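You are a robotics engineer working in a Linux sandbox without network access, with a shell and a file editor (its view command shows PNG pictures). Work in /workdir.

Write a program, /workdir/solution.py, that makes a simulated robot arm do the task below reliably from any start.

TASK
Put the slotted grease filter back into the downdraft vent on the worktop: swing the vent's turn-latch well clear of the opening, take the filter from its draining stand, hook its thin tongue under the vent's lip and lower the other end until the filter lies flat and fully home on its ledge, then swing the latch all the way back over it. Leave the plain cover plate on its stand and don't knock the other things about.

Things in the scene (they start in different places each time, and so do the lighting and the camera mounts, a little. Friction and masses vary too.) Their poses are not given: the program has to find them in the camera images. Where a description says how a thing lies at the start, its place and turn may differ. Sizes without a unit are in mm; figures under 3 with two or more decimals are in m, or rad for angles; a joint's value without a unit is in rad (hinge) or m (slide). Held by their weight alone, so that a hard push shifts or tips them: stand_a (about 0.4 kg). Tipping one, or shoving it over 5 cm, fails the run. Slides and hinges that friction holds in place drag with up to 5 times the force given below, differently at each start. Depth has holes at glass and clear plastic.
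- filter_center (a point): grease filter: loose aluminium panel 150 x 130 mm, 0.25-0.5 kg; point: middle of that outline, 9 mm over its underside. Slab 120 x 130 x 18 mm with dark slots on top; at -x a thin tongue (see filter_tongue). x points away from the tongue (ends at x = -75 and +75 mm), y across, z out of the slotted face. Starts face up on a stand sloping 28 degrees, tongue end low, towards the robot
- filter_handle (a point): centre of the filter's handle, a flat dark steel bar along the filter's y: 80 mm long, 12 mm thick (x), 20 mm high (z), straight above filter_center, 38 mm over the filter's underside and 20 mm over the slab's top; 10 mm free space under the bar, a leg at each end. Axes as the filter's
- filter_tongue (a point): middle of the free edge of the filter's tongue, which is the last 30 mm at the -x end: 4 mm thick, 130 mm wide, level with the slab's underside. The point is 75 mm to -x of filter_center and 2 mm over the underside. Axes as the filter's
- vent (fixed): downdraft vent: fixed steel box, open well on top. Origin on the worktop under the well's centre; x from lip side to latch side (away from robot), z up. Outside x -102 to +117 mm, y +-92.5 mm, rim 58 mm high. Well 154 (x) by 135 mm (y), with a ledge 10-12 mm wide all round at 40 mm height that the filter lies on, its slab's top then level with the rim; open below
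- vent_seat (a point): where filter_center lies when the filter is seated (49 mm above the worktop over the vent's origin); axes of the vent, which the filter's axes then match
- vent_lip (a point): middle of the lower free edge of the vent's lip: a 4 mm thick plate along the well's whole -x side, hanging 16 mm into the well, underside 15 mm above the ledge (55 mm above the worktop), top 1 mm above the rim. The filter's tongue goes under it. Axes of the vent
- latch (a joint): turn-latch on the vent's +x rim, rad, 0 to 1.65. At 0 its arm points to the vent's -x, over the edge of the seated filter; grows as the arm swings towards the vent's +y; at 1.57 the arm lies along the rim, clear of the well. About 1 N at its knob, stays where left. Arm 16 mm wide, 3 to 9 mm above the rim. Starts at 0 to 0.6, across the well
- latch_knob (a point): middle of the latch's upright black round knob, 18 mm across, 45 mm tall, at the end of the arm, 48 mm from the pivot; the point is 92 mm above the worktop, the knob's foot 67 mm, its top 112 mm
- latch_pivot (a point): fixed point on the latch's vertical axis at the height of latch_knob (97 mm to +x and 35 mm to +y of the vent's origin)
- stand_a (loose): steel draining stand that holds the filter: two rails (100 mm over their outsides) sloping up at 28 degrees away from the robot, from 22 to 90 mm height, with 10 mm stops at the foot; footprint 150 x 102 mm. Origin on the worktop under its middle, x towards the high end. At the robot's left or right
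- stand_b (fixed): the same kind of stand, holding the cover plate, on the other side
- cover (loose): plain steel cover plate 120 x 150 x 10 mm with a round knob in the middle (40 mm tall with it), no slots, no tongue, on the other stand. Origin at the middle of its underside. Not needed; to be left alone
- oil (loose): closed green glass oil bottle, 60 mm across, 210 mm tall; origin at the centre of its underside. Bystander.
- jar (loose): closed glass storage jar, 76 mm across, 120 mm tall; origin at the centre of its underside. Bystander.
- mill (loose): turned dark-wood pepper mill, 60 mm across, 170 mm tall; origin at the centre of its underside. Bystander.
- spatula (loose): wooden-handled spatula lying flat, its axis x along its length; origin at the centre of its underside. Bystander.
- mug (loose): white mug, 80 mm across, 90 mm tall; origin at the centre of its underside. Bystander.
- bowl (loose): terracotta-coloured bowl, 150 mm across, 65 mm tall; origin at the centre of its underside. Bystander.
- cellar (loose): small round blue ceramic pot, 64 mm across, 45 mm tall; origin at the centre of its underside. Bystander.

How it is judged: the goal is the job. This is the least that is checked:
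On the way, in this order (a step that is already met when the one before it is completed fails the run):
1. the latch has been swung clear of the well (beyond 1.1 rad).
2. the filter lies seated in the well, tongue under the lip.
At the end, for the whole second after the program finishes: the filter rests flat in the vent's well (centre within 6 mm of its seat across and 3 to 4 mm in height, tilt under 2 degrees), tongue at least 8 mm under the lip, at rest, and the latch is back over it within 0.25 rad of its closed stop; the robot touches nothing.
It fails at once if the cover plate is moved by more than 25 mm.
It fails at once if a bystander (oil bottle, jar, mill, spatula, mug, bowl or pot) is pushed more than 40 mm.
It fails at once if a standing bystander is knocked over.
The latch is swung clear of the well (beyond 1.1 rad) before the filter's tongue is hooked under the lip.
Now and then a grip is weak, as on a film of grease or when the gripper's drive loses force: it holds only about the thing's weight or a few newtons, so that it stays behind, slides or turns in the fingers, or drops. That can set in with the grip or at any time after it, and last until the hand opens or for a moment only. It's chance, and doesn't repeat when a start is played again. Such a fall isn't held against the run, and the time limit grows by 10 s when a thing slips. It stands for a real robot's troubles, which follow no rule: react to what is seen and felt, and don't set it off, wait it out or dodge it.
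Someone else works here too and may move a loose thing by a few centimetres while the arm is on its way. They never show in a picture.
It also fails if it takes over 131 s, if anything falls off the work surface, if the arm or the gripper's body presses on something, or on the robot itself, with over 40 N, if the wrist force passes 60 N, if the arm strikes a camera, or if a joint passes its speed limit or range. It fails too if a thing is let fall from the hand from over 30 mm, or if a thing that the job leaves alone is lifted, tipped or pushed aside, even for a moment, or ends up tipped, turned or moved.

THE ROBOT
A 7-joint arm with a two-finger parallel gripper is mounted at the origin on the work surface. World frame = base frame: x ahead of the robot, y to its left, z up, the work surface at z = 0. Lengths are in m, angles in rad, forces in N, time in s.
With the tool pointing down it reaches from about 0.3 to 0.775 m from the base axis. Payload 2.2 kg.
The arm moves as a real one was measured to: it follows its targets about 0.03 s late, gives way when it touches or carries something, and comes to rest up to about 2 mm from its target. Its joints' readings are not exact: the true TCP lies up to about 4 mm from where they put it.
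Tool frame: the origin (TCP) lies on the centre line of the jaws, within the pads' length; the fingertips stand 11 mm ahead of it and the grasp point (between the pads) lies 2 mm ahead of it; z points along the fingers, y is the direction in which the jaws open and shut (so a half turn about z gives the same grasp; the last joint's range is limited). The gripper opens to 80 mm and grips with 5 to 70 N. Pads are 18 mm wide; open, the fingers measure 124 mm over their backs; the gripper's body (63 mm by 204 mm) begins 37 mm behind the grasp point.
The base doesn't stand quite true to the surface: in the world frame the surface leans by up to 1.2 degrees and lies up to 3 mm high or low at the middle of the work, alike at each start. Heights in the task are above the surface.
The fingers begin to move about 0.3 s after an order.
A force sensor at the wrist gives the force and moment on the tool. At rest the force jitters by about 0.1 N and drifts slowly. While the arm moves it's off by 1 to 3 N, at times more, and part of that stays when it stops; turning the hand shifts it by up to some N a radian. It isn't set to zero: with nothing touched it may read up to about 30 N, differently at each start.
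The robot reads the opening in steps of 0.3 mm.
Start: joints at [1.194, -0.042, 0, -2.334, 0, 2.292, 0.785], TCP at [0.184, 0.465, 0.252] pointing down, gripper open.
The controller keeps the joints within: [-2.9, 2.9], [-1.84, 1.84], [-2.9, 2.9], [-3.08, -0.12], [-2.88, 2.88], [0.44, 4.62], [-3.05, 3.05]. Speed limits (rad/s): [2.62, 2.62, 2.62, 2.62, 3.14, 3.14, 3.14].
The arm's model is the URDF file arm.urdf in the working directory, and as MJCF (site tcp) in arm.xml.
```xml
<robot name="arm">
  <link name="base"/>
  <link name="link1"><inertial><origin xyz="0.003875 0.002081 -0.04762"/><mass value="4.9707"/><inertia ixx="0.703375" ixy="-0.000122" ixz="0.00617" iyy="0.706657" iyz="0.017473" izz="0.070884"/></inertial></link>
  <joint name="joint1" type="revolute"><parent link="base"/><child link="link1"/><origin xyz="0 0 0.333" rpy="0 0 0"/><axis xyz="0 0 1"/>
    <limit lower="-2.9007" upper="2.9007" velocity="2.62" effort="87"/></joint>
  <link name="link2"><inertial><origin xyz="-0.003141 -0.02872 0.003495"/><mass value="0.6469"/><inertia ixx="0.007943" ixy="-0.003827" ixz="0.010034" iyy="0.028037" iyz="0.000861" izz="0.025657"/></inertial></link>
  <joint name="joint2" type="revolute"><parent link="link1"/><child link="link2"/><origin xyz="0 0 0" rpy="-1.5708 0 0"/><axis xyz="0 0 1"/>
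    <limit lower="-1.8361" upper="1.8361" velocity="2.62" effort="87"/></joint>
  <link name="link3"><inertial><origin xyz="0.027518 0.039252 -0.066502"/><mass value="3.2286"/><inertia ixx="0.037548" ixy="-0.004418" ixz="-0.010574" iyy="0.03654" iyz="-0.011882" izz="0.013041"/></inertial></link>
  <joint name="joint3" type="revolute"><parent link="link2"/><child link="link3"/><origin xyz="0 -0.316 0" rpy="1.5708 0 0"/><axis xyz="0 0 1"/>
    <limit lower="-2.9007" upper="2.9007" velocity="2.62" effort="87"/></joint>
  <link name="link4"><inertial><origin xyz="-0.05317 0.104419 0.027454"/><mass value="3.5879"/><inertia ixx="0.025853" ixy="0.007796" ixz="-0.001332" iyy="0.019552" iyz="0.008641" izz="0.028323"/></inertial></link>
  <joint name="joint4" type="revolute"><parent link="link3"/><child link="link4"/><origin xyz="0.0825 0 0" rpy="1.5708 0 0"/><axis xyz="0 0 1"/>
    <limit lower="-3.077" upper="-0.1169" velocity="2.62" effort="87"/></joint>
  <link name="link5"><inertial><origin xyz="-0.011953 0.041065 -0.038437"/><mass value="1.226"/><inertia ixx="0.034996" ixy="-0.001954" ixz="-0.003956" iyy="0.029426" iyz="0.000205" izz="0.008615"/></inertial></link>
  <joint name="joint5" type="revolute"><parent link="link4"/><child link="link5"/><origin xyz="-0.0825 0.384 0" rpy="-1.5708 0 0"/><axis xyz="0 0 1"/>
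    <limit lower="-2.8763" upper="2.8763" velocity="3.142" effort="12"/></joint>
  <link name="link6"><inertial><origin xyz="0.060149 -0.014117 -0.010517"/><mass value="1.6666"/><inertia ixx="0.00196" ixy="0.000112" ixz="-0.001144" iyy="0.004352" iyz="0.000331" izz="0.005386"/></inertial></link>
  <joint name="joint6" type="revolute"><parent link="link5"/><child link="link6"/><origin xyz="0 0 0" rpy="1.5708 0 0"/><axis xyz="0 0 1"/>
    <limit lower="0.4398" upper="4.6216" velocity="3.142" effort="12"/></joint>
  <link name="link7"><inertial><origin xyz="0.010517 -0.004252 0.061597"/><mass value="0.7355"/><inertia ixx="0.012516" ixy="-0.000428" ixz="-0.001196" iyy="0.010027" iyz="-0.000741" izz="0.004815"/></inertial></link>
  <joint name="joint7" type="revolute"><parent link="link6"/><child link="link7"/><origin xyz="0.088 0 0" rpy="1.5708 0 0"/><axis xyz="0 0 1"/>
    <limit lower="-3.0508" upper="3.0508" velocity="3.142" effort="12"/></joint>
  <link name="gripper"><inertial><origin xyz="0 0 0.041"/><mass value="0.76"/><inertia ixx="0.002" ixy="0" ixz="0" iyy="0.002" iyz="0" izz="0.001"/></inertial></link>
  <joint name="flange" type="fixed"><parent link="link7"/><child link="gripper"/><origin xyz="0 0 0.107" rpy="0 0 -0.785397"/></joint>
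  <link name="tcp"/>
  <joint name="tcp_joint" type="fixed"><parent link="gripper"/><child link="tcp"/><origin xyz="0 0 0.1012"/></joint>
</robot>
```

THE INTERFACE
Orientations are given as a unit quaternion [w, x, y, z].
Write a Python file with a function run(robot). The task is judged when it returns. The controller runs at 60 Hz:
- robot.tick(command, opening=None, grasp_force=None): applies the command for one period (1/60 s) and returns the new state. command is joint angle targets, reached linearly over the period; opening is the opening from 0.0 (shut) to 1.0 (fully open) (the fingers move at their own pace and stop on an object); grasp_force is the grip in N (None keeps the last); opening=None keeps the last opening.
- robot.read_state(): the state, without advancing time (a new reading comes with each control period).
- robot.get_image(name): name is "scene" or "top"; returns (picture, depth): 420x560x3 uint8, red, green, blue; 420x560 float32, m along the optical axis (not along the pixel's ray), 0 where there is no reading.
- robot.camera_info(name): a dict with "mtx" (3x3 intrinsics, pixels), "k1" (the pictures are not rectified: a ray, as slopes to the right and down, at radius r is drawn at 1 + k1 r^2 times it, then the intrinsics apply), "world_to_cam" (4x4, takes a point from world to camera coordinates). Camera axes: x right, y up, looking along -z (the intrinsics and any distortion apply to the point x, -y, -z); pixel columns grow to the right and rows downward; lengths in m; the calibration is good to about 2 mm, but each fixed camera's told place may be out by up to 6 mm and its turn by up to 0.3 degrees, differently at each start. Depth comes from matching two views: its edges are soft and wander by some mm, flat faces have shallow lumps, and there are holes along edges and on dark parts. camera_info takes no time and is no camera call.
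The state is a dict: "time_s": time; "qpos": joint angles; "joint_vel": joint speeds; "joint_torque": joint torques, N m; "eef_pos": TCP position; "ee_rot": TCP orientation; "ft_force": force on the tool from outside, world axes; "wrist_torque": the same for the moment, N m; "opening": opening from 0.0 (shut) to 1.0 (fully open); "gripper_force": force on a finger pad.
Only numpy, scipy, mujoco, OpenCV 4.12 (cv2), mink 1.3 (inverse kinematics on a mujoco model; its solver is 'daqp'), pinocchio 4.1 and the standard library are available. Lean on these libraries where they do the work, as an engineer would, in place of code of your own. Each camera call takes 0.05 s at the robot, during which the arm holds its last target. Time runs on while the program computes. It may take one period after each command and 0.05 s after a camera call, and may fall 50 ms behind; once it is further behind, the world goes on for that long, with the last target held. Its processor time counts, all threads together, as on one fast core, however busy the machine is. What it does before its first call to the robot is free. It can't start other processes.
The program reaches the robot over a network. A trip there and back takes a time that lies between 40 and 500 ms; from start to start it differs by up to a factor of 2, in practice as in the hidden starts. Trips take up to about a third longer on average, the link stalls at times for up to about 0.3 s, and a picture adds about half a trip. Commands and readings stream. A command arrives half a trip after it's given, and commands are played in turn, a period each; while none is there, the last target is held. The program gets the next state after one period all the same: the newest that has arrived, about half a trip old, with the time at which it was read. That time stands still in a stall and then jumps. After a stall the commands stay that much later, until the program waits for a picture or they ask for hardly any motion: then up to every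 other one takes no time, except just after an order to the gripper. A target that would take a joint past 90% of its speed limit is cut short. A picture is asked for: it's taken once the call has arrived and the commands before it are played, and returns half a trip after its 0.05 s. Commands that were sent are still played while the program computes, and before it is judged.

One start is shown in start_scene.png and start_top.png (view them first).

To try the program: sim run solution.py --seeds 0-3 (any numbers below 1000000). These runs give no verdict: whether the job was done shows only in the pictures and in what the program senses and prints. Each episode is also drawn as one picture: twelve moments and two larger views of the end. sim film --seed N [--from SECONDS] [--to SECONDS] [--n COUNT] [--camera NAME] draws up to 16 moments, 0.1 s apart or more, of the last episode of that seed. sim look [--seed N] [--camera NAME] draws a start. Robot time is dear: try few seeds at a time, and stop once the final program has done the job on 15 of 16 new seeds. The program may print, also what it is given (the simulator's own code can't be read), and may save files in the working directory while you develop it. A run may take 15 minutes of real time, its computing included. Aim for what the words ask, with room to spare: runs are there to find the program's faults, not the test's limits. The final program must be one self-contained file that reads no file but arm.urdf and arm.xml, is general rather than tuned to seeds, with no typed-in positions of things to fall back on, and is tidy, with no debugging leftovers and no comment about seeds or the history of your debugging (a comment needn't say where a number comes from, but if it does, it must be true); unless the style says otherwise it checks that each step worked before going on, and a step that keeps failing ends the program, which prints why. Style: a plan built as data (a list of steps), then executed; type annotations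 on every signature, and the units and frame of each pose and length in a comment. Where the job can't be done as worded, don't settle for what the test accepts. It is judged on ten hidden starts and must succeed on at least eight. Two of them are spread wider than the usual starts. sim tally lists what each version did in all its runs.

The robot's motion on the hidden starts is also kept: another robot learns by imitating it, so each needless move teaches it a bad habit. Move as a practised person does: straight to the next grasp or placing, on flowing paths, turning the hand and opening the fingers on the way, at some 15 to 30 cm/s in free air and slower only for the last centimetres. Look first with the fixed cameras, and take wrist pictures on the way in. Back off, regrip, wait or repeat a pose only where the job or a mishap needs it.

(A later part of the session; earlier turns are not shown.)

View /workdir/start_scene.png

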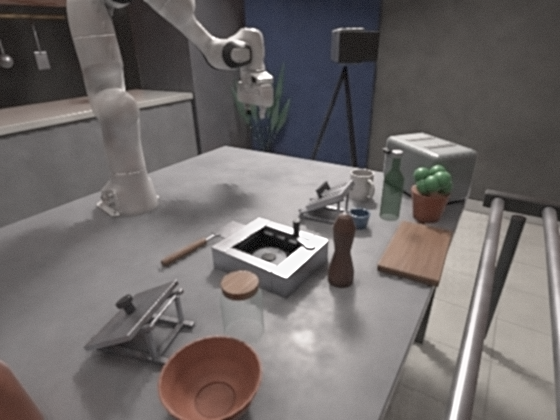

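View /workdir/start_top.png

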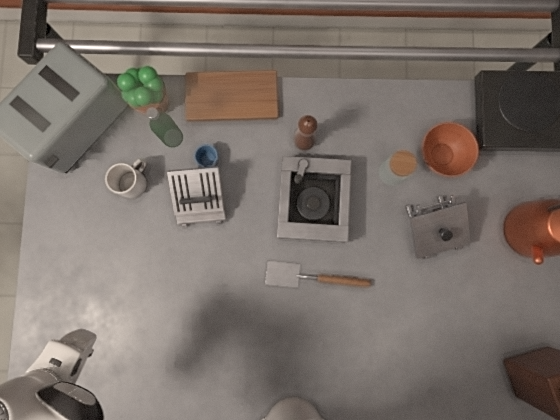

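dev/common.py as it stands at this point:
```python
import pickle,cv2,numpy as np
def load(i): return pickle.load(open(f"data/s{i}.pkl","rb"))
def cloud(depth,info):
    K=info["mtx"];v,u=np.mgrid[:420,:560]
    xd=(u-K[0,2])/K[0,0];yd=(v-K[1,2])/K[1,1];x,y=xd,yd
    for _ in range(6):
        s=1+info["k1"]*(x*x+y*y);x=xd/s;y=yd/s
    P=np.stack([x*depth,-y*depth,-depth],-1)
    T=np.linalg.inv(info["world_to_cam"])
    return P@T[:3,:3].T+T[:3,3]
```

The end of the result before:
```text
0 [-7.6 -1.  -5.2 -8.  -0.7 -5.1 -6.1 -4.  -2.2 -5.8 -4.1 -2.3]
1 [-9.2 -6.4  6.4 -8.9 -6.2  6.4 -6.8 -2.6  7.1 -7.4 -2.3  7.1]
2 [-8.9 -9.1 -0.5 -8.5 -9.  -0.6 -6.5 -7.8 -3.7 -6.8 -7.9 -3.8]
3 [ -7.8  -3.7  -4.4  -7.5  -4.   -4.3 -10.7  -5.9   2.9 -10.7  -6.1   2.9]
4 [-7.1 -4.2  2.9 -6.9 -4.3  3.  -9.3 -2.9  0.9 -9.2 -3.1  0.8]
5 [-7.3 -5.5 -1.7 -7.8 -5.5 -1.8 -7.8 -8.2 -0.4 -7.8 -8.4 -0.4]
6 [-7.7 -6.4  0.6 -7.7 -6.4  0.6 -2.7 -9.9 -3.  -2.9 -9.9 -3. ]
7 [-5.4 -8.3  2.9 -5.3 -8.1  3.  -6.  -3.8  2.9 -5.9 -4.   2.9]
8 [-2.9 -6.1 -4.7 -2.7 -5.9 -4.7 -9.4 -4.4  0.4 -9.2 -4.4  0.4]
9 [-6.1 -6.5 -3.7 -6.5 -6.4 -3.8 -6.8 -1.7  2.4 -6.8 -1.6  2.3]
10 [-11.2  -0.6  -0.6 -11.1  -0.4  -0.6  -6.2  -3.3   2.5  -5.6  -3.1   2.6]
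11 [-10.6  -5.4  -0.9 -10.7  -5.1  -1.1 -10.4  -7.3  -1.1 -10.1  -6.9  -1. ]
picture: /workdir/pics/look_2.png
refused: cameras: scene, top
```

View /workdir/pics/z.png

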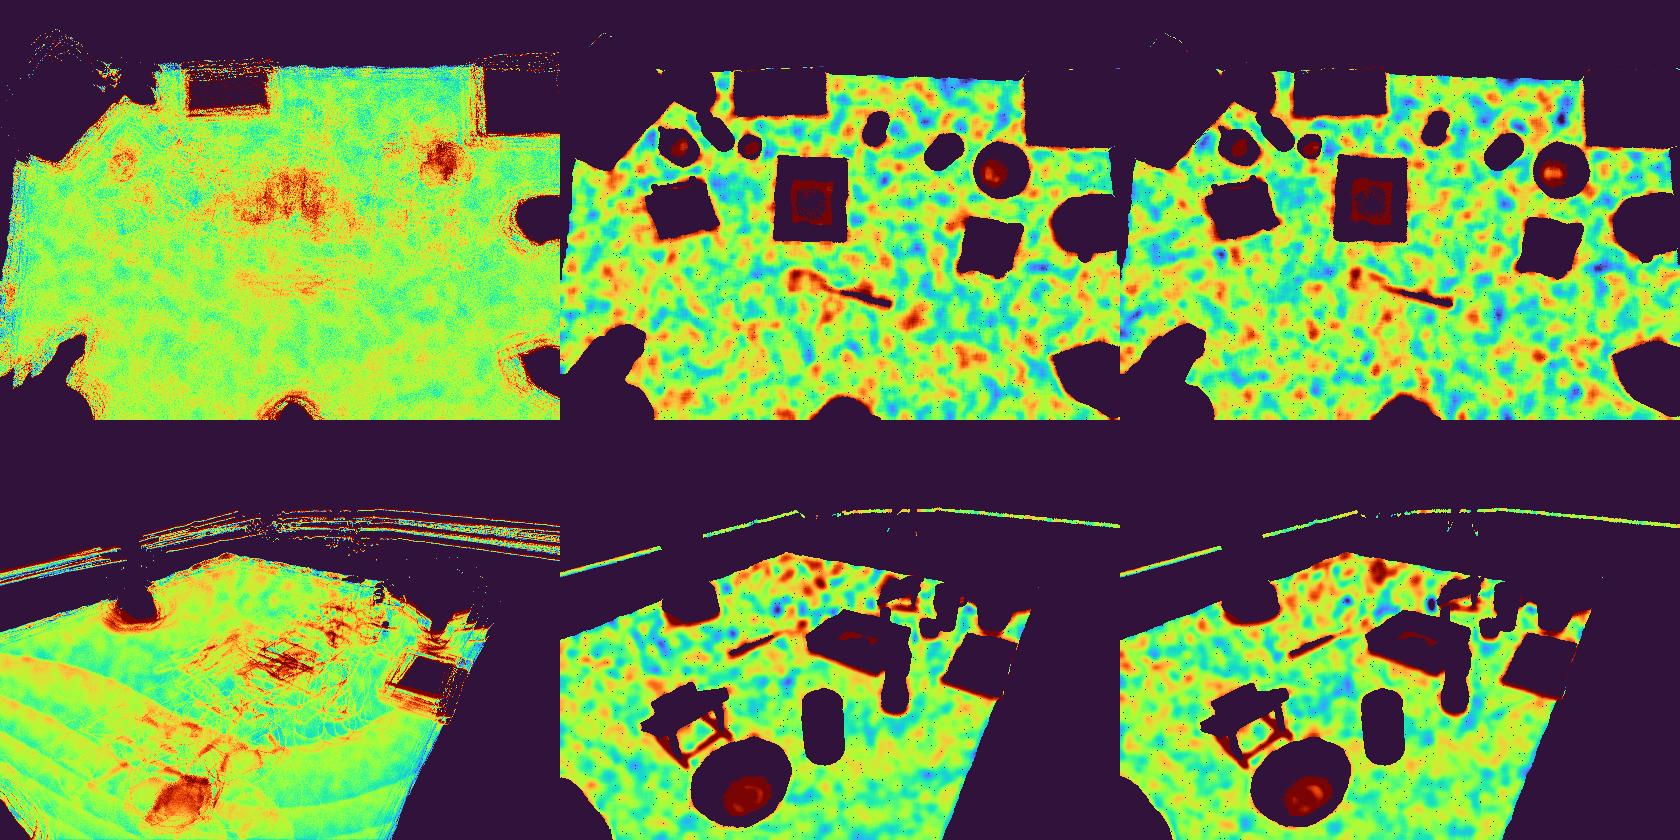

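```bash
cd /workdir; cat > dev/perc.py <<'E'
from __future__ import annotations
from dataclasses import dataclass, field
import cv2, numpy as np
from scipy.spatial.transform import Rotation
cv2.setNumThreads(1)
Array=np.ndarray
def pose(p=(0,0,0), rotvec=(0,0,0)):
    T=np.eye(4);T[:3,:3]=cv2.Rodrigues(np.array(rotvec,float))[0];T[:3,3]=p;return T
def apply(T,P): return np.asarray(P)@T[:3,:3].T+T[:3,3]
inv=np.linalg.inv
def sample(img,uv):
    m=uv.reshape(-1,uv.shape[-2],2).astype(np.float32)
    return cv2.remap(img,m,None,cv2.INTER_LINEAR).reshape(uv.shape[:-1])
class View:
    def __init__(s,rgb,depth,info,T=None):
        s.rgb=rgb;s.depth=depth;s.K=info["mtx"];s.k1=info["k1"];s.T=inv(info["world_to_cam"]) if T is None else T
        s.gray=np.log(cv2.cvtColor(rgb,cv2.COLOR_RGB2GRAY).astype(np.float32)+30)
        v,u=np.mgrid[:420,:560].astype(np.float32);K=s.K
        x=(u-K[0,2])/K[0,0];y=(v-K[1,2])/K[1,1];r2=x*x+y*y;k=1+s.k1*r2
        for _ in range(3):k=1+s.k1*r2/k**2
        s.local=np.stack([x/k*depth,-y/k*depth,-depth],-1)
    def cloud(s): return apply(s.T,s.local)
    def project(s,P):
        c=(np.asarray(P)-s.T[:3,3])@s.T[:3,:3];d=-c[...,2];xy=c[...,:2]/d[...,None]*[1,-1]
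        return xy*(1+s.k1*(xy**2).sum(-1,keepdims=True))*[s.K[0,0],s.K[1,1]]+s.K[:2,2],d
def table(v):
    Q=v.cloud()[::3,::3][v.depth[::3,::3]>0];Q=Q[(np.hypot(Q[:,0]-.5,Q[:,1])<.5)]
    A=np.c_[Q[:,0]-.5,Q[:,1],np.ones(len(Q))];w=np.zeros(3)
    for s in(.02,.01,.007,.006):
        m=abs(Q[:,2]-A@w)<s;w=np.linalg.lstsq(A[m],Q[m,2],rcond=None)[0]
    return pose((.5,0,w[2]),(w[1],-w[0],0))
def grid(xs,ys,z):
    X,Y=np.meshgrid(xs,ys,indexing="ij");return np.stack([X,Y,np.full_like(X,z)],-1)
E
cat > dev/v4.py <<'E'
from common import load
from perc import *
from scipy.optimize import minimize
# hand-marked rough pixel of each filter for measuring its looks only
px=[(431,247),(200,178),(447,237),(122,226),(193,182),(400,197),(217,210),(383,202),(428,188),(389,240),(190,199),(218,236)]
out=[];acc=[]
for i in range(12):
    d=load(i);v=View(*d["top"][0],d["top_info"]);v.T=inv(table(v))@v.T;C=v.cloud()
    c=np.median(C[px[i][1]-4:px[i][1]+5,px[i][0]-4:px[i][0]+5].reshape(-1,3),0)
    Q=C[(np.linalg.norm(C-c,axis=-1)<.055)&(v.depth>0)];A=np.c_[Q[:,:2]-c[:2],np.ones(len(Q))];m=np.ones(len(Q),bool)
    for s in(.008,.006,.005,.005):
        w=np.linalg.lstsq(A[m],Q[m,2],rcond=None)[0];m=abs(Q[:,2]-A@w)<s
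    yaw=np.arctan2(w[1],w[0]);z0=w[2]
    def mk(p):
        T=pose((c[0]+p[0],c[1]+p[1],z0+w[0]*p[0]+w[1]*p[1]),(0,0,yaw+p[2]*10))@pose(rotvec=(0,-np.radians(28),0));return T
    def rect(p,g): return sample(v.gray,v.project(apply(mk(p),g))[0])
    # yaw from stripes, y from symmetry
    g=grid(np.arange(.01,.045,.002),np.arange(-.08,.0801,.0005),0)
    def cost(p):
        r=rect([0,p[0],p[1]],g).mean(0);r=r-cv2.GaussianBlur(r[None],(0,0),8)[0];r=r[40:-40];return -(r*r[::-1]).sum()
    p=min(([a,b] for a in np.arange(-.015,.015,.001) for b in np.arange(-.015,.015,.002)),key=cost);p=minimize(cost,p,method="Nelder-Mead").x
    r=rect([0,*p],grid(np.arange(.09,-.1,-.0005),np.arange(.09,-.0901,-.0005),0));print(i,np.degrees(np.arctan(np.hypot(*w[:2]))).round(1),np.degrees(yaw+p[1]*10).round(1),mk([0,*p])[:3,3].round(3))
    out.append(np.clip(np.exp(r)-30,0,255).astype(np.uint8));acc.append(rect([0,*p],g).mean(0))
cv2.imwrite("pics/z.png",np.vstack([np.hstack(out[i:i+4]) for i in(0,4,8)]))
a=np.mean(acc,0);a=(a+a[::-1])/2;print([(round((k-160)*.5,1),round(float(a[k]),2)) for k in range(160,310,2)])
E
python dev/v4.py
```

View /workdir/pics/z.png

```text
0 26.0 -8.2 [-0.049 -0.36   0.078]
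1 25.7 -39.0 [0.118 0.249 0.079]
2 25.5 3.0 [-0.047 -0.416  0.078]
3 24.2 -2.6 [0.023 0.442 0.08 ]
4 24.6 -27.2 [0.102 0.293 0.082]
5 25.7 -2.4 [ 0.063 -0.292  0.079]
6 26.6 -18.5 [0.032 0.204 0.079]
7 26.5 -10.8 [ 0.077 -0.237  0.077]
8 26.5 16.5 [ 0.109 -0.339  0.076]
9 22.6 9.2 [-0.019 -0.232  0.082]
10 26.6 -19.4 [0.075 0.302 0.078]
11 25.6 -0.3 [-0.056  0.215  0.081]
[(0.0, 5.15), (1.0, 5.15), (2.0, 5.15), (3.0, 5.15), (4.0, 5.15), (5.0, 5.15), (6.0, 5.15), (7.0, 5.15), (8.0, 5.16), (9.0, 5.16), (10.0, 5.16), (11.0, 5.16), (12.0, 5.17), (13.0, 5.16), (14.0, 5.15), (15.0, 5.1), (16.0, 5.0), (17.0, 4.84), (18.0, 4.66), (19.0, 4.51), (20.0, 4.45), (21.0, 4.51), (22.0, 4.67), (23.0, 4.86), (24.0, 5.01), (25.0, 5.1), (26.0, 5.15), (27.0, 5.17), (28.0, 5.18), (29.0, 5.17), (30.0, 5.15), (31.0, 5.1), (32.0, 5.0), (33.0, 4.84), (34.0, 4.66), (35.0, 4.52), (36.0, 4.47), (37.0, 4.55), (38.0, 4.7), (39.0, 4.87), (40.0, 5.02), (41.0, 5.11), (42.0, 5.16), (43.0, 5.18), (44.0, 5.18), (45.0, 5.18), (46.0, 5.15), (47.0, 5.1), (48.0, 4.99), (49.0, 4.83), (50.0, 4.65), (51.0, 4.5), (52.0, 4.46), (53.0, 4.54), (54.0, 4.7), (55.0, 4.88), (56.0, 5.02), (57.0, 5.11), (58.0, 5.16), (59.0, 5.17), (60.0, 5.18), (61.0, 5.17), (62.0, 5.16), (63.0, 5.14), (64.0, 5.1), (65.0, 5.05), (66.0, 4.98), (67.0, 4.92), (68.0, 4.88), (69.0, 4.86), (70.0, 4.86), (71.0, 4.86), (72.0, 4.87), (73.0, 4.88), (74.0, 4.89)]
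```

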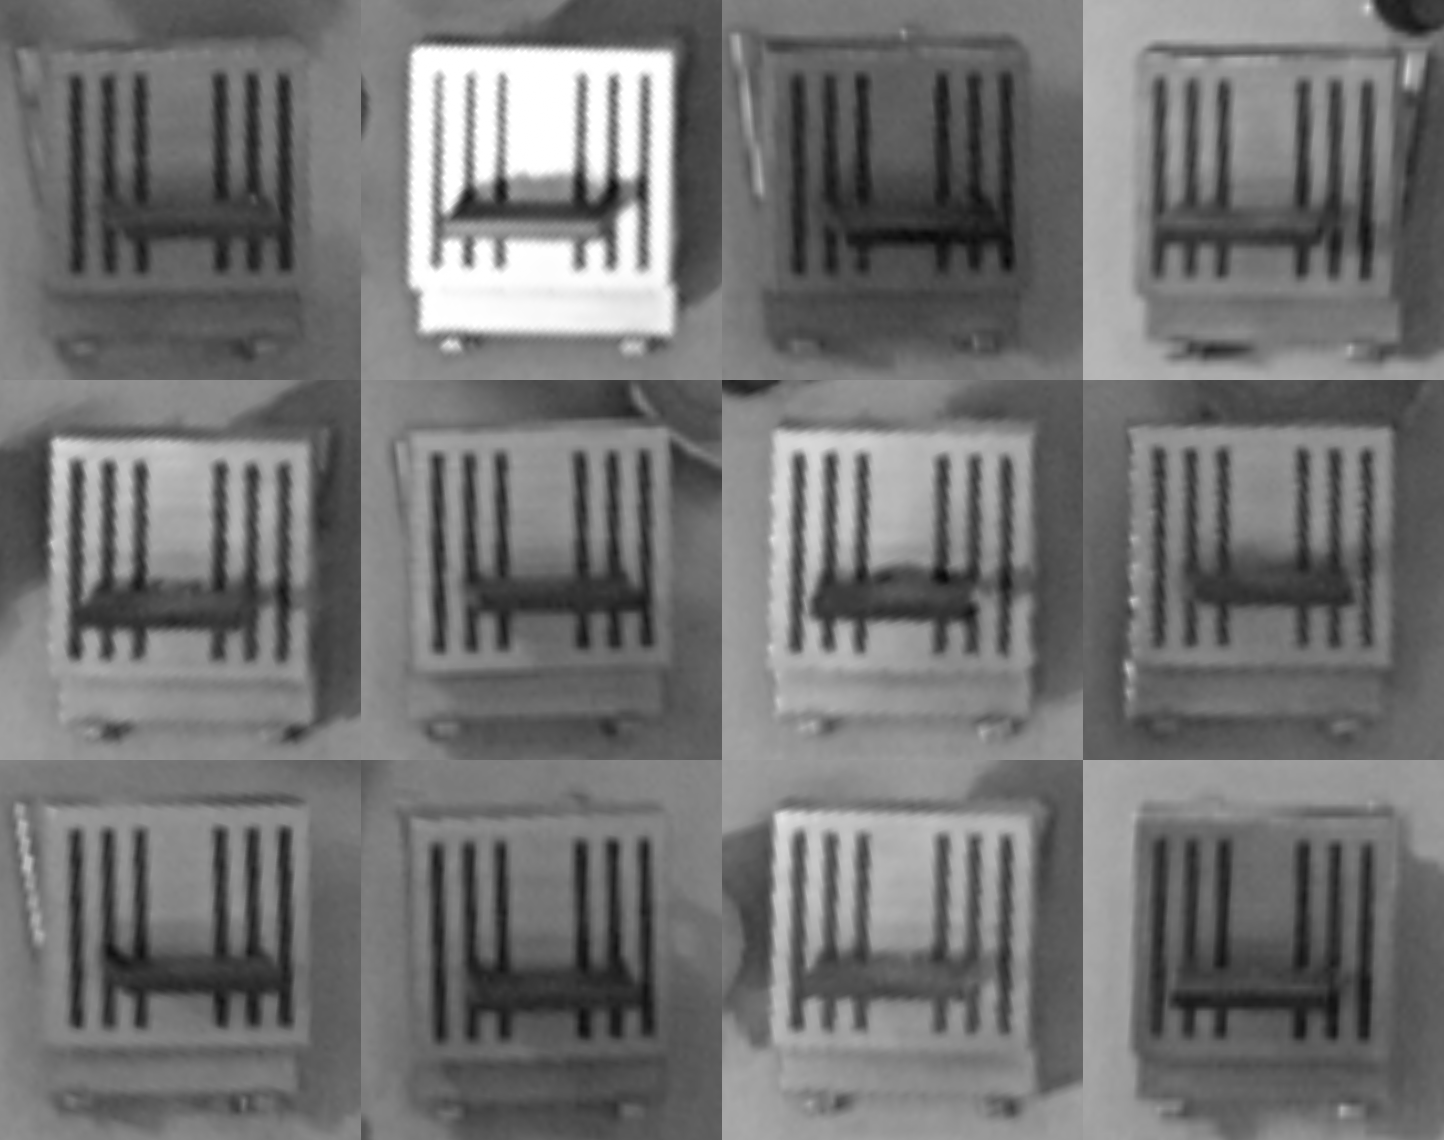

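```bash
cd /workdir; cat > dev/p1.py <<'E'
"""Put the grease filter back into the downdraft vent and latch it.

Lengths are in m, angles in rad, forces in N and times in s. A pose is a 4x4 matrix.
Frames:
  world   the robot's base.
  bench   the work surface as the cameras see it: z = 0 on it, axes nearly the world's.
  vent    origin on the surface under the well's centre, x from lip to latch, z up.
  filter  origin at filter_center, x away from the tongue, z out of the slotted face.
  hand    origin at the grasp point, x along the jaws' travel, z from fingers to wrist.
"""
from __future__ import annotations

from collections import deque
from dataclasses import dataclass, field
from typing import Any, Callable, Sequence

import cv2
import mink
import mujoco
import numpy as np
from numpy.linalg import inv, norm
from scipy.spatial.transform import Rotation

cv2.setNumThreads(1)
Array = np.ndarray

# Vent, m in the vent frame.
RIM_Z = 0.058
LEDGE_Z = 0.040
SEAT_Z = 0.049
WELL_X, WELL_Y = 0.077, 0.0675          # half sizes
LIP_X = -0.061                          # the lip's free edge
VENT_X, VENT_Y = (-0.102, 0.117), 0.0925
PIVOT = np.array([0.097, 0.035])
LATCH_ARM = 0.048
KNOB_WIDTH = 0.018

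# Filter, m in the filter frame. The slots were measured in the top camera's pictures.
SLAB_X, SLAB_Y, SLAB_TOP = (-0.045, 0.075), 0.065, 0.009
TONGUE_TIP = np.array([-0.075, 0.0, -0.009])    # middle of the lower free edge
HANDLE_Z = 0.029
HANDLE_WIDTH = 0.012
SLOT_X = (-0.035, 0.065)
SLOT_YS = (-0.052, -0.036, -0.020, 0.020, 0.036, 0.052)
STAND_SLOPE = np.radians(28.0)


class Failure(Exception):
    """A step did not work; the message says why."""


# ---------------------------------------------------------------- geometry

def pose(position: Sequence[float] = (0, 0, 0), rotvec: Sequence[float] = (0, 0, 0)) -> Array:
    """Pose from a position (m) and a rotation vector (rad)."""
    result = np.eye(4)
    result[:3, :3] = cv2.Rodrigues(np.array(rotvec, float))[0]
    result[:3, 3] = position
    return result


def from_coords(coords: Sequence[float]) -> Array:
    """Pose(s) from x, y, z (m) and yaw, pitch, roll (rad) along the last axis."""
    coords = np.asarray(coords, float)
    result = np.tile(np.eye(4), coords.shape[:-1] + (1, 1))
    result[..., :3, :3] = Rotation.from_euler("ZYX", coords[..., 3:]).as_matrix()
    result[..., :3, 3] = coords[..., :3]
    return result


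def to_coords(frame: Array) -> Array:
    """x, y, z (m) and yaw, pitch, roll (rad) of a pose."""
    return np.r_[frame[:3, 3], Rotation.from_matrix(frame[:3, :3]).as_euler("ZYX")]


def apply(frame: Array, points: Array) -> Array:
    """Points (m) given in `frame`, expressed in that frame's parent."""
    return np.asarray(points) @ frame[:3, :3].T + frame[:3, 3]


def grid(xs: Sequence[float], ys: Sequence[float], zs: Sequence[float]) -> Array:
    """All combinations of the coordinates (m), as rows."""
    return np.stack(np.meshgrid(xs, ys, zs, indexing="ij"), -1).reshape(-1, 3)


def fit_plane(points: Array, centre: Array, bands: Sequence[float]) -> Array:
    """Pose of the plane through `points` (m), its origin above or below `centre` (m).

    Points further from the plane than each of `bands` (m) in turn are left out.
    """
    design = np.c_[points[:, :2] - centre[:2], np.ones(len(points))]
    plane = np.array([0.0, 0.0, centre[2]])
    for band in bands:
        near = abs(points[:, 2] - design @ plane) < band
        plane = np.linalg.lstsq(design[near], points[near, 2], rcond=None)[0]
    slope = max(norm(plane[:2]), 1e-9)
    return pose((*centre[:2], plane[2]), np.array([plane[1], -plane[0], 0]) * np.arctan(slope) / slope)


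def knob_at(angle: float | Array) -> Array:
    """x, y (m, vent frame) of the latch's knob at a latch angle (rad)."""
    return PIVOT + LATCH_ARM * np.stack([-np.cos(angle), np.sin(angle)], -1)


# ---------------------------------------------------------------- pictures

def sample(image: Array, pixels: Array) -> Array:
    """Bilinear values of `image` at `pixels` (column, row along the last axis)."""
    flat = pixels.reshape(-1, pixels.shape[-2], 2).astype(np.float32)
    return cv2.remap(image, flat, None, cv2.INTER_LINEAR).reshape(pixels.shape[:-1])


class View:
    """One colour and depth picture; `camera` is the camera's pose in the bench frame."""

    def __init__(self, rgb: Array, depth: Array, info: dict[str, Any], camera: Array) -> None:
        self.rgb, self.depth, self.camera = rgb, depth, camera
        self.focal, self.centre = np.diag(info["mtx"])[:2], info["mtx"][:2, 2]     # pixels
        self.k1 = float(info["k1"])
        self.shade = np.log(cv2.cvtColor(rgb, cv2.COLOR_RGB2GRAY).astype(np.float32) + 30)
        self.valid = depth > 0
        share = cv2.blur(self.valid.astype(np.float32), (3, 3))
        self.smooth = np.where(share > 0.5, cv2.blur(depth, (3, 3)) / np.maximum(share, 0.5), 0)
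        self.nearest = cv2.erode(np.where(self.smooth > 0, self.smooth, np.float32(9)), np.ones((5, 5)))

    def cloud(self, stride: int = 1) -> Array:
        """The point (m, bench frame) that each `stride`th pixel shows; the camera's place at holes."""
        rows, cols = np.mgrid[:self.depth.shape[0]:stride, :self.depth.shape[1]:stride]
        x, y = (cols - self.centre[0]) / self.focal[0], (rows - self.centre[1]) / self.focal[1]
        radius2, stretch = x * x + y * y, 1.0
        for _ in range(3):
            stretch = 1 + self.k1 * radius2 / stretch ** 2
        depth = self.depth[::stride, ::stride]
        return apply(self.camera, np.stack([x / stretch * depth, -y / stretch * depth, -depth], -1))

    def project(self, points: Array) -> tuple[Array, Array]:
        """Pixels and depths (m) of points (m, bench frame)."""
        local = (points - self.camera[:3, 3]) @ self.camera[:3, :3]
        depth = -local[..., 2]
        slopes = local[..., :2] / depth[..., None] * (1, -1)
        stretch = 1 + self.k1 * (slopes ** 2).sum(-1, keepdims=True)
        return slopes * stretch * self.focal + self.centre, depth

    def unhidden(self, points: Array, slack: float) -> Array:
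        """Which points (m, bench frame) have nothing more than `slack` (m) in front of them."""
        pixels, depth = self.project(points)
        return sample(self.nearest, pixels) > depth - slack


# ---------------------------------------------------------------- fitting shapes to pictures

STEP_EDGE, DARK_LINE = 0, 1


@dataclass
class Shape:
    """What a thing looks like; all in m in its own frame."""
    marks: Array        # n x 5 x 3: points along short straight pieces of edges and lines
    kinds: Array        # n: STEP_EDGE or DARK_LINE
    sigmas: Array       # n: how well each piece can be located, pixels
    faces: Array        # m x 3: points well inside faces that look along +z
    boxes: Array        # k x 2 x 3: low and high corners of the solid parts


def make_shape(lines: Sequence[tuple], faces: Array, boxes: Sequence[tuple]) -> Shape:
    """Cut `lines` (start in m, end in m, kind, sigma in pixels) into pieces of about 2 cm."""
    marks, kinds, sigmas = [], [], []
    for start, end, kind, sigma in lines:
        count = max(1, round(norm(np.subtract(end, start)) / 0.02))
        marks.extend(np.linspace(start, end, 5 * count).reshape(count, 5, 3))
        kinds += [kind] * count
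        sigmas += [sigma] * count
    return Shape(np.array(marks), np.array(kinds), np.array(sigmas), faces, np.array(boxes))


def vent_shape() -> Shape:
    """The rim's outer and inner edges, leaving out where the latch may be."""
    (x0, x1), y, z = VENT_X, VENT_Y, RIM_Z
    lines = [((x0, -0.085, z), (x0, 0.085, z), STEP_EDGE, 0.5),
             ((x1, -0.085, z), (x1, 0.015, z), STEP_EDGE, 0.5),
             ((LIP_X, -0.06, z + 0.001), (LIP_X, 0.06, z + 0.001), STEP_EDGE, 0.4),
             ((WELL_X, -0.06, z), (WELL_X, 0.015, z), STEP_EDGE, 0.5),
             ((-0.095, -y, z), (0.11, -y, z), STEP_EDGE, 0.5),
             ((-0.095, y, z), (0.07, y, z), STEP_EDGE, 0.5),
             ((-0.055, -WELL_Y, z), (0.07, -WELL_Y, z), STEP_EDGE, 0.5),
             ((-0.055, WELL_Y, z), (0.035, WELL_Y, z), STEP_EDGE, 0.5)]
    faces = np.r_[grid([-0.084], np.linspace(-0.07, 0.07, 8), [z]),
                  grid([0.097], np.linspace(-0.07, 0.0, 4), [z])]
    return make_shape(lines, faces, [((x0, -y, 0), (x1, y, z - 0.001))])


def filter_shape() -> Shape:
    """The slots, their ends and the outline."""
    (x0, x1), y, z = SLAB_X, SLAB_Y, SLAB_TOP
    lines = [((x1, -0.06, z), (x1, 0.06, z), STEP_EDGE, 0.7),
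             ((x1, -0.06, -z), (x1, 0.06, -z), STEP_EDGE, 0.7),
             ((-0.075, -0.06, -0.005), (-0.075, 0.06, -0.005), STEP_EDGE, 1.0)]
    for side in (-y, y):
        lines += [((-0.04, side, z), (0.07, side, z), STEP_EDGE, 0.7),
                  ((-0.07, side, -z), (0.07, side, -z), STEP_EDGE, 0.7)]
    for slot in SLOT_YS:
        lines += [((-0.031, slot, z), (-0.013, slot, z), DARK_LINE, 0.3),
                  ((0.012, slot, z), (0.061, slot, z), DARK_LINE, 0.3)]
        lines += [((end, slot - 0.001, z), (end, slot + 0.001, z), STEP_EDGE, 0.4) for end in SLOT_X]
    faces = np.r_[grid([0.03, 0.045, 0.06], np.linspace(-0.05, 0.05, 7), [z]),
                  grid([-0.03, -0.01, 0.01], [-0.053, 0.053], [z]),
                  grid([-0.03], [-0.03, -0.01, 0.01, 0.03], [z])]
    boxes = [((x0, -y, -z), (x1, y, z)), ((-0.075, -y, -z), (x0, y, -0.005)),
             ((-0.009, -0.043, z), (0.009, 0.043, 0.042))]
    return make_shape(lines, faces, boxes)


VENT_SHAPE, FILTER_SHAPE = vent_shape(), filter_shape()
PROFILE = np.arange(-5.0, 5.01, 0.25)       # pixels across a mark


def facing(points: Array, eye: Array, boxes: Array) -> Array:
    """Which points are not hidden from `eye` by `boxes` (all m, in one frame)."""
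    ray = (eye - points)[..., None, :] + 1e-9
    inset = 0.0005
    low = (boxes[:, 0] + inset - points[..., None, :]) / ray
    high = (boxes[:, 1] - inset - points[..., None, :]) / ray
    enter, leave = np.minimum(low, high).max(-1), np.maximum(low, high).min(-1)
    return ~((enter < leave) & (leave > 0)).any(-1)


def measure(view: View, shape: Shape, frame: Array, reach: float) -> tuple[Array, Array, Array]:
    """Compare `shape` at `frame` (bench frame) with a picture, looking `reach` pixels about.

    Returns the weighted misfits, their derivatives by a shift (m) and a turn (rad) of the
    shape in its own frame, and the misfits of the dark lines that were found (pixels).
    """
    eye = apply(inv(frame), view.camera[:3, 3])     # m, shape's frame
    seen = (facing(shape.marks, eye, shape.boxes) & view.unhidden(apply(frame, shape.marks), 0.045)).all(1)
    misfits, slopes, lines = [np.zeros(0)], [np.zeros((0, 6))], np.zeros(0)
    if seen.any():
        marks, dark = shape.marks[seen], shape.kinds[seen] == DARK_LINE
        pixels = view.project(apply(frame, marks))[0]
        across = (pixels[:, -1] - pixels[:, 0])[:, ::-1] * (1, -1)
        across /= norm(across, axis=1, keepdims=True)
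        profile = sample(view.shade, pixels[:, :, None] + PROFILE[:, None] * across[:, None, None]).mean(1)
        profile = cv2.GaussianBlur(profile, (9, 1), 1.5)
        step = abs(profile[:, 11:-5] - profile[:, 5:-11])
        dip = np.minimum(profile[:, :-16], profile[:, 16:]) - profile[:, 8:-8]
        dip = np.where(dip > 0, (profile[:, :-16] + profile[:, 16:]) / 2 - profile[:, 8:-8], dip)
        response, offsets = np.where(dark[:, None], dip, step), PROFILE[8:-8]
        left, middle, right = response[:, :-2], response[:, 1:-1], response[:, 2:]
        peaks = np.where((middle > left) & (middle >= right), middle, 0)
        at = np.arange(len(marks)), (peaks * np.exp(-0.5 * (offsets[1:-1] / reach) ** 2)).argmax(1)
        bend = np.maximum(2 * middle[at] - left[at] - right[at], 1e-9)
        shift = offsets[1:-1][at[1]] + 0.125 * (right[at] - left[at]) / bend
        found = (peaks[at] > 0.04) & (abs(shift) < 3)
        weight = np.minimum(peaks[at] / 0.15, 1) / shape.sigmas[seen] / np.hypot(1, shift / (0.6 * reach))
        centres = marks[:, 2]
        nudged = view.project(apply(frame, centres[:, None] + 1e-4 * np.eye(3)))[0]
        gradient = ((nudged - pixels[:, 2:3]) * across[:, None]).sum(-1) / 1e-4
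        misfits.append((shift * weight)[found])
        slopes.append((np.c_[gradient, np.cross(centres, gradient)] * weight[:, None])[found])
        lines = shift[found & dark]
    pixels, depth = view.project(apply(frame, shape.faces))
    height = (depth - sample(view.smooth, pixels)) / depth * (eye[2] - shape.faces[:, 2])    # m off the face
    good = facing(shape.faces, eye, shape.boxes) & (abs(height) < 0.012)
    weight = 1 / (0.003 * depth ** 2 + 0.001) / np.hypot(1, height / 0.004)
    normal = np.tile((0.0, 0.0, 1.0), (len(height), 1))
    misfits.append((height * weight)[good])
    slopes.append((np.c_[normal, np.cross(shape.faces, normal)] * weight[:, None])[good])
    return np.concatenate(misfits), np.concatenate(slopes), lines


@dataclass
class Fit:
    frame: Array        # pose in the bench frame
    spread: Array       # standard deviations of shift (m) and turn (rad), in the shape's frame
    slots: int          # pieces of dark line found where they belong


def refine(views: Sequence[View], shape: Shape, guess: Array, trust: Sequence[float],
           start: Array | None = None) -> Fit:
    """Fit `shape` to the pictures, near the pose `guess` (bench frame), searching from `start`.

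    `trust` gives the guess's standard deviations: shift (m) and turn (rad) in the shape's frame.
    """
    frame, prior = guess if start is None else start, np.diag(1 / np.array(trust))
    for reach in (2.5, 2.0, 1.5, 1.2, 1.0, 1.0, 1.0):
        parts = [measure(view, shape, frame, reach) for view in views]
        back = inv(frame) @ guess
        misfit = np.concatenate([part[0] for part in parts]
                                + [prior @ np.r_[back[:3, 3], cv2.Rodrigues(back[:3, :3])[0].ravel()]])
        slope = np.concatenate([part[1] for part in parts] + [prior])
        change = np.linalg.lstsq(slope, misfit, rcond=None)[0]
        frame = frame @ pose(change[:3], change[3:])
    return Fit(frame, np.sqrt(np.diag(inv(slope.T @ slope))),
               sum(int((abs(part[2]) < 0.6).sum()) for part in parts))


# ---------------------------------------------------------------- finding things

CELL = 0.004                                # m, side of a cell of the height map
MAP_LOW, MAP_SIZE = np.array([0.1, -0.75]), (220, 375)      # m in the bench frame; cells
ON_BENCH = (0.01, 0.01, 1e-5, 1e-5, 1e-5, 0.05)     # trust in a pose that stands on the surface


def find_bench(view: View) -> Array:
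    """Pose of the work surface in the frame that the view's camera pose is given in."""
    points, middle = view.cloud(3).reshape(-1, 3), np.array([0.5, 0.0, 0.0])
    return fit_plane(points[norm(points - middle, axis=1) < 0.5], middle, (0.02, 0.01, 0.007, 0.006))


def height_map(points: Array) -> Array:
    """Greatest height (m) of `points` (m, bench frame) in each cell; 0 where there are none."""
    cells = np.floor((points[:, :2] - MAP_LOW) / CELL).astype(int)
    inside = ((cells >= 0) & (cells < MAP_SIZE)).all(1)
    heights = np.zeros(MAP_SIZE, np.float32)
    np.maximum.at(heights, tuple(cells[inside].T), points[inside, 2].astype(np.float32))
    return heights


def best_match(image: Array, pitch: float, draw: Callable[[Array, Array], Array], radius: float,
               yaws: Array) -> tuple[float, Array, float]:
    """Slide and turn the pattern draw(x, y), of `radius` (m), over an image of `pitch` m a cell.

    Returns the best correlation, its place (m from the first cell) and its turn (rad).
    """
    half = round(radius / pitch)
    x, y = np.mgrid[-half:half + 1, -half:half + 1] * pitch
    best = (-np.inf, np.zeros(2), 0.0)
    for yaw in yaws:
        cos, sin = np.cos(yaw), np.sin(yaw)
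        pattern = draw(cos * x + sin * y, cos * y - sin * x).astype(np.float32)
        _, score, _, (col, row) = cv2.minMaxLoc(cv2.matchTemplate(image, pattern, cv2.TM_CCORR))
        score /= float(np.maximum(pattern, 0).sum())
        if score > best[0]:
            best = (score, (np.array([row, col]) + half) * pitch, yaw)
    return best


def rim_pattern(x: Array, y: Array) -> Array:
    """Positive on the vent's rim, negative in its well and round it (m, vent frame)."""
    outside = np.maximum(np.maximum(VENT_X[0] - x, x - VENT_X[1]), abs(y) - VENT_Y)
    well = (x > LIP_X) & (x < WELL_X) & (abs(y) < WELL_Y)
    return np.where(well, -0.7, np.where(outside < 0, 1.0, -0.7 * (outside < 0.012)))


def find_vent(top: View) -> Array:
    """Pose of the vent in the bench frame."""
    heights = height_map(top.cloud()[top.valid])
    rim = cv2.resize((abs(heights - RIM_Z - 0.002) < 0.012).astype(np.float32), None, fx=0.5, fy=0.5,
                     interpolation=cv2.INTER_AREA)
    score, place, yaw = best_match(rim, 2 * CELL, rim_pattern, 0.17, np.radians(np.arange(-72, 73, 4)))
    if score < 0.45:
        raise Failure("the vent is not to be seen")
    frame = pose((*(MAP_LOW + CELL + place), 0), (0, 0, yaw))
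    for _ in range(2):
        frame = refine([top], VENT_SHAPE, frame, ON_BENCH).frame
    return frame


def register(view: View, vent: Array) -> Array:
    """Pose of the vent (bench frame) in a view whose camera may be 2 cm off from seeing it at `vent`."""
    points = view.cloud(2).reshape(-1, 3)
    local = apply(inv(vent), points[norm(points - vent[:3, 3], axis=1) < 0.2])
    local = local[abs(local[:, 2] - RIM_Z) < 0.004]
    shifts = grid(*[np.arange(-0.021, 0.022, 0.003)] * 2, [0.0])
    moved = local[None] - shifts[:, None]
    frame = vent @ pose(shifts[rim_pattern(moved[..., 0], moved[..., 1]).sum(1).argmax()])
    for _ in range(2):
        frame = refine([view], VENT_SHAPE, frame, ON_BENCH).frame
    return frame


def find_latch(views: Sequence[View], vent: Array) -> float | None:
    """The latch's angle (rad), or None if its knob is hidden."""
    angles = []
    for view in views:
        local = apply(inv(vent), view.cloud()[view.valid])
        local = local[(abs(local[:, 2] - 0.099) < 0.017) & (norm(local[:, :2] - PIVOT, axis=1) < 0.075)]
        ray = local - apply(inv(vent), view.camera[:3, 3])
        arm = (local + 0.007 * ray / norm(ray, axis=1, keepdims=True))[:, :2] - PIVOT   # m, to the knob's axis
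        angle = np.arctan2(arm[:, 1], -arm[:, 0])
        angle = angle[(abs(norm(arm, axis=1) - LATCH_ARM) < 0.014) & (angle > -0.35) & (angle < 2.0)]
        if len(angle) >= 12:
            angles.append(float(np.median(angle)))
    return float(np.mean(angles)) if angles else None


def slot_pattern(x: Array, y: Array) -> Array:
    """Positive on the filter's slots, negative on the rest of the slab (m from the slab's middle)."""
    off = abs(abs(y)[..., None] - np.array(SLOT_YS[3:])).min(-1)
    slots = np.exp(-0.5 * (off / 0.0025) ** 2) * (abs(x) < 0.05)
    return (slots - 0.3) * ((abs(x) < 0.058) & (abs(y) < 0.061))


def dark_lines(view: View) -> Array:
    """How much each pixel is part of a thin dark line, 0 to 1."""
    return np.clip(cv2.morphologyEx(view.shade, cv2.MORPH_BLACKHAT, np.ones((5, 5))) / 0.35, 0, 1)


def match_slots(view: View, plane: Array, reach: float, yaws: Array) -> tuple[float, Array]:
    """Look for the slots in the x-y plane of `plane` (bench frame), within `reach` (m) of its origin.

    Returns the match's score and the pose (bench frame) of the middle of the slab's top.
    """
    pitch, radius = 0.002, 0.084
    steps = np.arange(-reach - radius, reach + radius + pitch / 2, pitch)
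    points = apply(plane, grid(steps, steps, [0.0])).reshape(len(steps), len(steps), 3)
    image = sample(dark_lines(view), view.project(points)[0]) * view.unhidden(points, 0.05)
    score, place, yaw = best_match(image, pitch, slot_pattern, radius, yaws)
    return score, plane @ pose((*(place + steps[0]), 0), (0, 0, yaw))


SLAB_MIDDLE = pose((sum(SLAB_X) / 2, 0, SLAB_TOP))      # filter frame
LYING_FREE = (0.01, 0.01, 0.01, 0.1, 0.1, 0.1)          # trust in a roughly known pose


def settle_filter(views: Sequence[View], guess: Array) -> Fit:
    """Fit the filter near `guess` (bench frame), using the stand's slope if it lies at that slope."""
    fit = refine(views, FILTER_SHAPE, guess, LYING_FREE)
    coords = to_coords(fit.frame)
    if norm(coords[4:] - (-STAND_SLOPE, 0)) < 0.06:
        sloped = from_coords((*coords[:4], -STAND_SLOPE, 0))
        fit = refine(views, FILTER_SHAPE, sloped, (0.01, 0.01, 0.01, 0.005, 0.005, 0.05))
    return fit


def handle_evidence(view: View, frame: Array) -> float:
    """How much the picture shows a dark, raised handle where a filter at `frame` (bench frame) has it."""
    pixels, depth = view.project(apply(frame, grid([-0.003, 0.003], np.linspace(-0.012, 0.012, 5), [HANDLE_Z])))
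    gap = np.clip(sample(view.smooth, pixels) - depth, 0, 0.03)     # m
    return float(-sample(view.shade, pixels).mean() - gap.mean() / 0.02)


def find_filter(top: View) -> Fit | None:
    """Search the whole picture for the filter lying face up."""
    cloud = top.cloud()
    grey = cv2.cvtColor(top.rgb, cv2.COLOR_RGB2HSV)[..., 1] < 90
    possible = grey & (abs(cloud[..., 2] - 0.075) < 0.065) & (abs(norm(cloud[..., :2], axis=-1) - 0.55) < 0.35)
    density = cv2.GaussianBlur(dark_lines(top) * possible, (0, 0), 10)
    fits = []
    for _ in range(6):
        col, row = cv2.minMaxLoc(density)[3]
        cv2.circle(density, (col, row), 28, 0, -1)
        window = np.s_[max(row - 15, 0):row + 16, max(col - 15, 0):col + 16]
        points = cloud[window][possible[window]]
        if len(points) < 300:
            continue
        plane = fit_plane(points, np.median(points, 0), (0.05, 0.012, 0.007, 0.005, 0.005))
        score, middle = match_slots(top, plane, 0.04, np.radians(np.arange(-90, 90, 5)))
        if score < 0.12:
            continue
        ends = [middle @ pose(rotvec=(0, 0, turn)) @ inv(SLAB_MIDDLE) for turn in (0, np.pi)]
        guess = max(ends, key=lambda frame: handle_evidence(top, frame))
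        fits.append(settle_filter([top], refine([top], FILTER_SHAPE, guess, LYING_FREE).frame))
        if fits[-1].slots >= 15:
            break
    return max((fit for fit in fits if fit.slots >= 8), key=lambda fit: fit.slots, default=None)


def calibrate(views: dict[str, View]) -> tuple[Array, Array]:
    """Correct the cameras' poses (given in the world frame) so that both agree on surface and vent.

    Leaves the cameras' poses in the bench frame. Returns the bench's pose in the world frame
    and the vent's pose in the bench frame, each the mean of what the two cameras say.
    """
    benches = []
    for view in views.values():
        benches.append(find_bench(view))
        view.camera = inv(benches[-1]) @ view.camera
    vents = {"top": find_vent(views["top"])}
    vents["scene"] = register(views["scene"], vents["top"])
    coords = [to_coords(frame) for frame in vents.values()]
    vent = from_coords(np.r_[np.mean(coords, 0)[:3], coords[0][3:]])
    for name, view in views.items():
        view.camera = vent @ inv(vents[name]) @ view.camera
    return from_coords(np.mean([to_coords(frame) for frame in benches], 0)), vent
E
cat > dev/v5.py <<'E'
from common import load
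from p1 import *
import time
np.set_printoptions(precision=1,suppress=True,linewidth=200)
def overlay(v,items,c,half=55,S=4):
    u=v.project(np.array([c]))[0][0].round().astype(int)-half
    M=np.array([[S,0,-u[0]*S],[0,S,-u[1]*S]],float)
    im=cv2.warpAffine(v.rgb[...,::-1],M,(2*half*S,2*half*S),flags=cv2.INTER_CUBIC)
    for sh,T in items:
        if isinstance(sh,Shape):
            eye=apply(inv(T),v.camera[:3,3]);ok=(facing(sh.marks,eye,sh.boxes)&v.unhidden(apply(T,sh.marks),.045)).all(1);P=sh.marks[ok].reshape(-1,3)
        else:P=sh
        for p in (v.project(apply(T,P))[0]-u)*S: cv2.circle(im,tuple((p*8).round().astype(int)),6,(0,0,255),-1,shift=3)
    return im
U=np.array([1e3]*3+[57.3]*3)
if __name__=="__main__":
  out=[]
  for i in range(12):
    d=load(i)
    for k in range(2):
        t=time.process_time()
        V={n:View(*d[n][k],d[n+"_info"],inv(d[n+"_info"]["world_to_cam"])) for n in("top","scene")}
        B,vent=calibrate(V);t1=time.process_time();f=find_filter(V["top"]);t2=time.process_time();a=find_latch(V.values(),vent)
        f2=settle_filter([V["scene"]],f.frame)
        dd=B@V["top"].camera@d["top_info"]["world_to_cam"]@vent
        print(i,to_coords(vent)[[0,1,3]]*U[[0,1,3]],"corr",(dd-vent)[:3,3]*1e3,"F",to_coords(f.frame)*U,f.slots,"sc",to_coords(inv(f.frame)@f2.frame)*U,f2.slots,"latch %.2f %.2f"%(find_latch([V["top"]],vent) or -9,find_latch([V["scene"]],vent) or -9),"%.2f %.2f"%(t1-t,t2-t1))
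    th=np.linspace(0,6.3,12);kn=np.c_[knob_at(a)+.009*np.c_[np.cos(th),np.sin(th)],np.full(12,.112)]
    out.append(np.hstack([overlay(v,[(VENT_SHAPE,vent),(FILTER_SHAPE,f.frame),(kn,vent)],c,60,4) for v in V.values() for c in(apply(vent,[0,0,.05]),f.frame[:3,3])]))
  for k in range(3):cv2.imwrite(f"pics/z{k}.png",np.vstack(out[4*k:4*k+4]))
E
export OMP_NUM_THREADS=1; python dev/v5.py
```

View /workdir/pics/z0.png

```text
Traceback (most recent call last):
  File "/workdir/dev/v5.py", line 23, in <module>
    B,vent=calibrate(V);t1=time.process_time();f=find_filter(V["top"]);t2=time.process_time();a=find_latch(V.values(),vent)
           ~~~~~~~~~^^^
  File "/workdir/dev/p1.py", line 468, in calibrate
    vents = {"top": find_vent(views["top"])}
                    ~~~~~~~~~^^^^^^^^^^^^^^
  File "/workdir/dev/p1.py", line 351, in find_vent
    raise Failure("the vent is not to be seen")
p1.Failure: the vent is not to be seen
```

```text
The path /workdir/pics/z0.png does not exist. Please provide a valid path.
```

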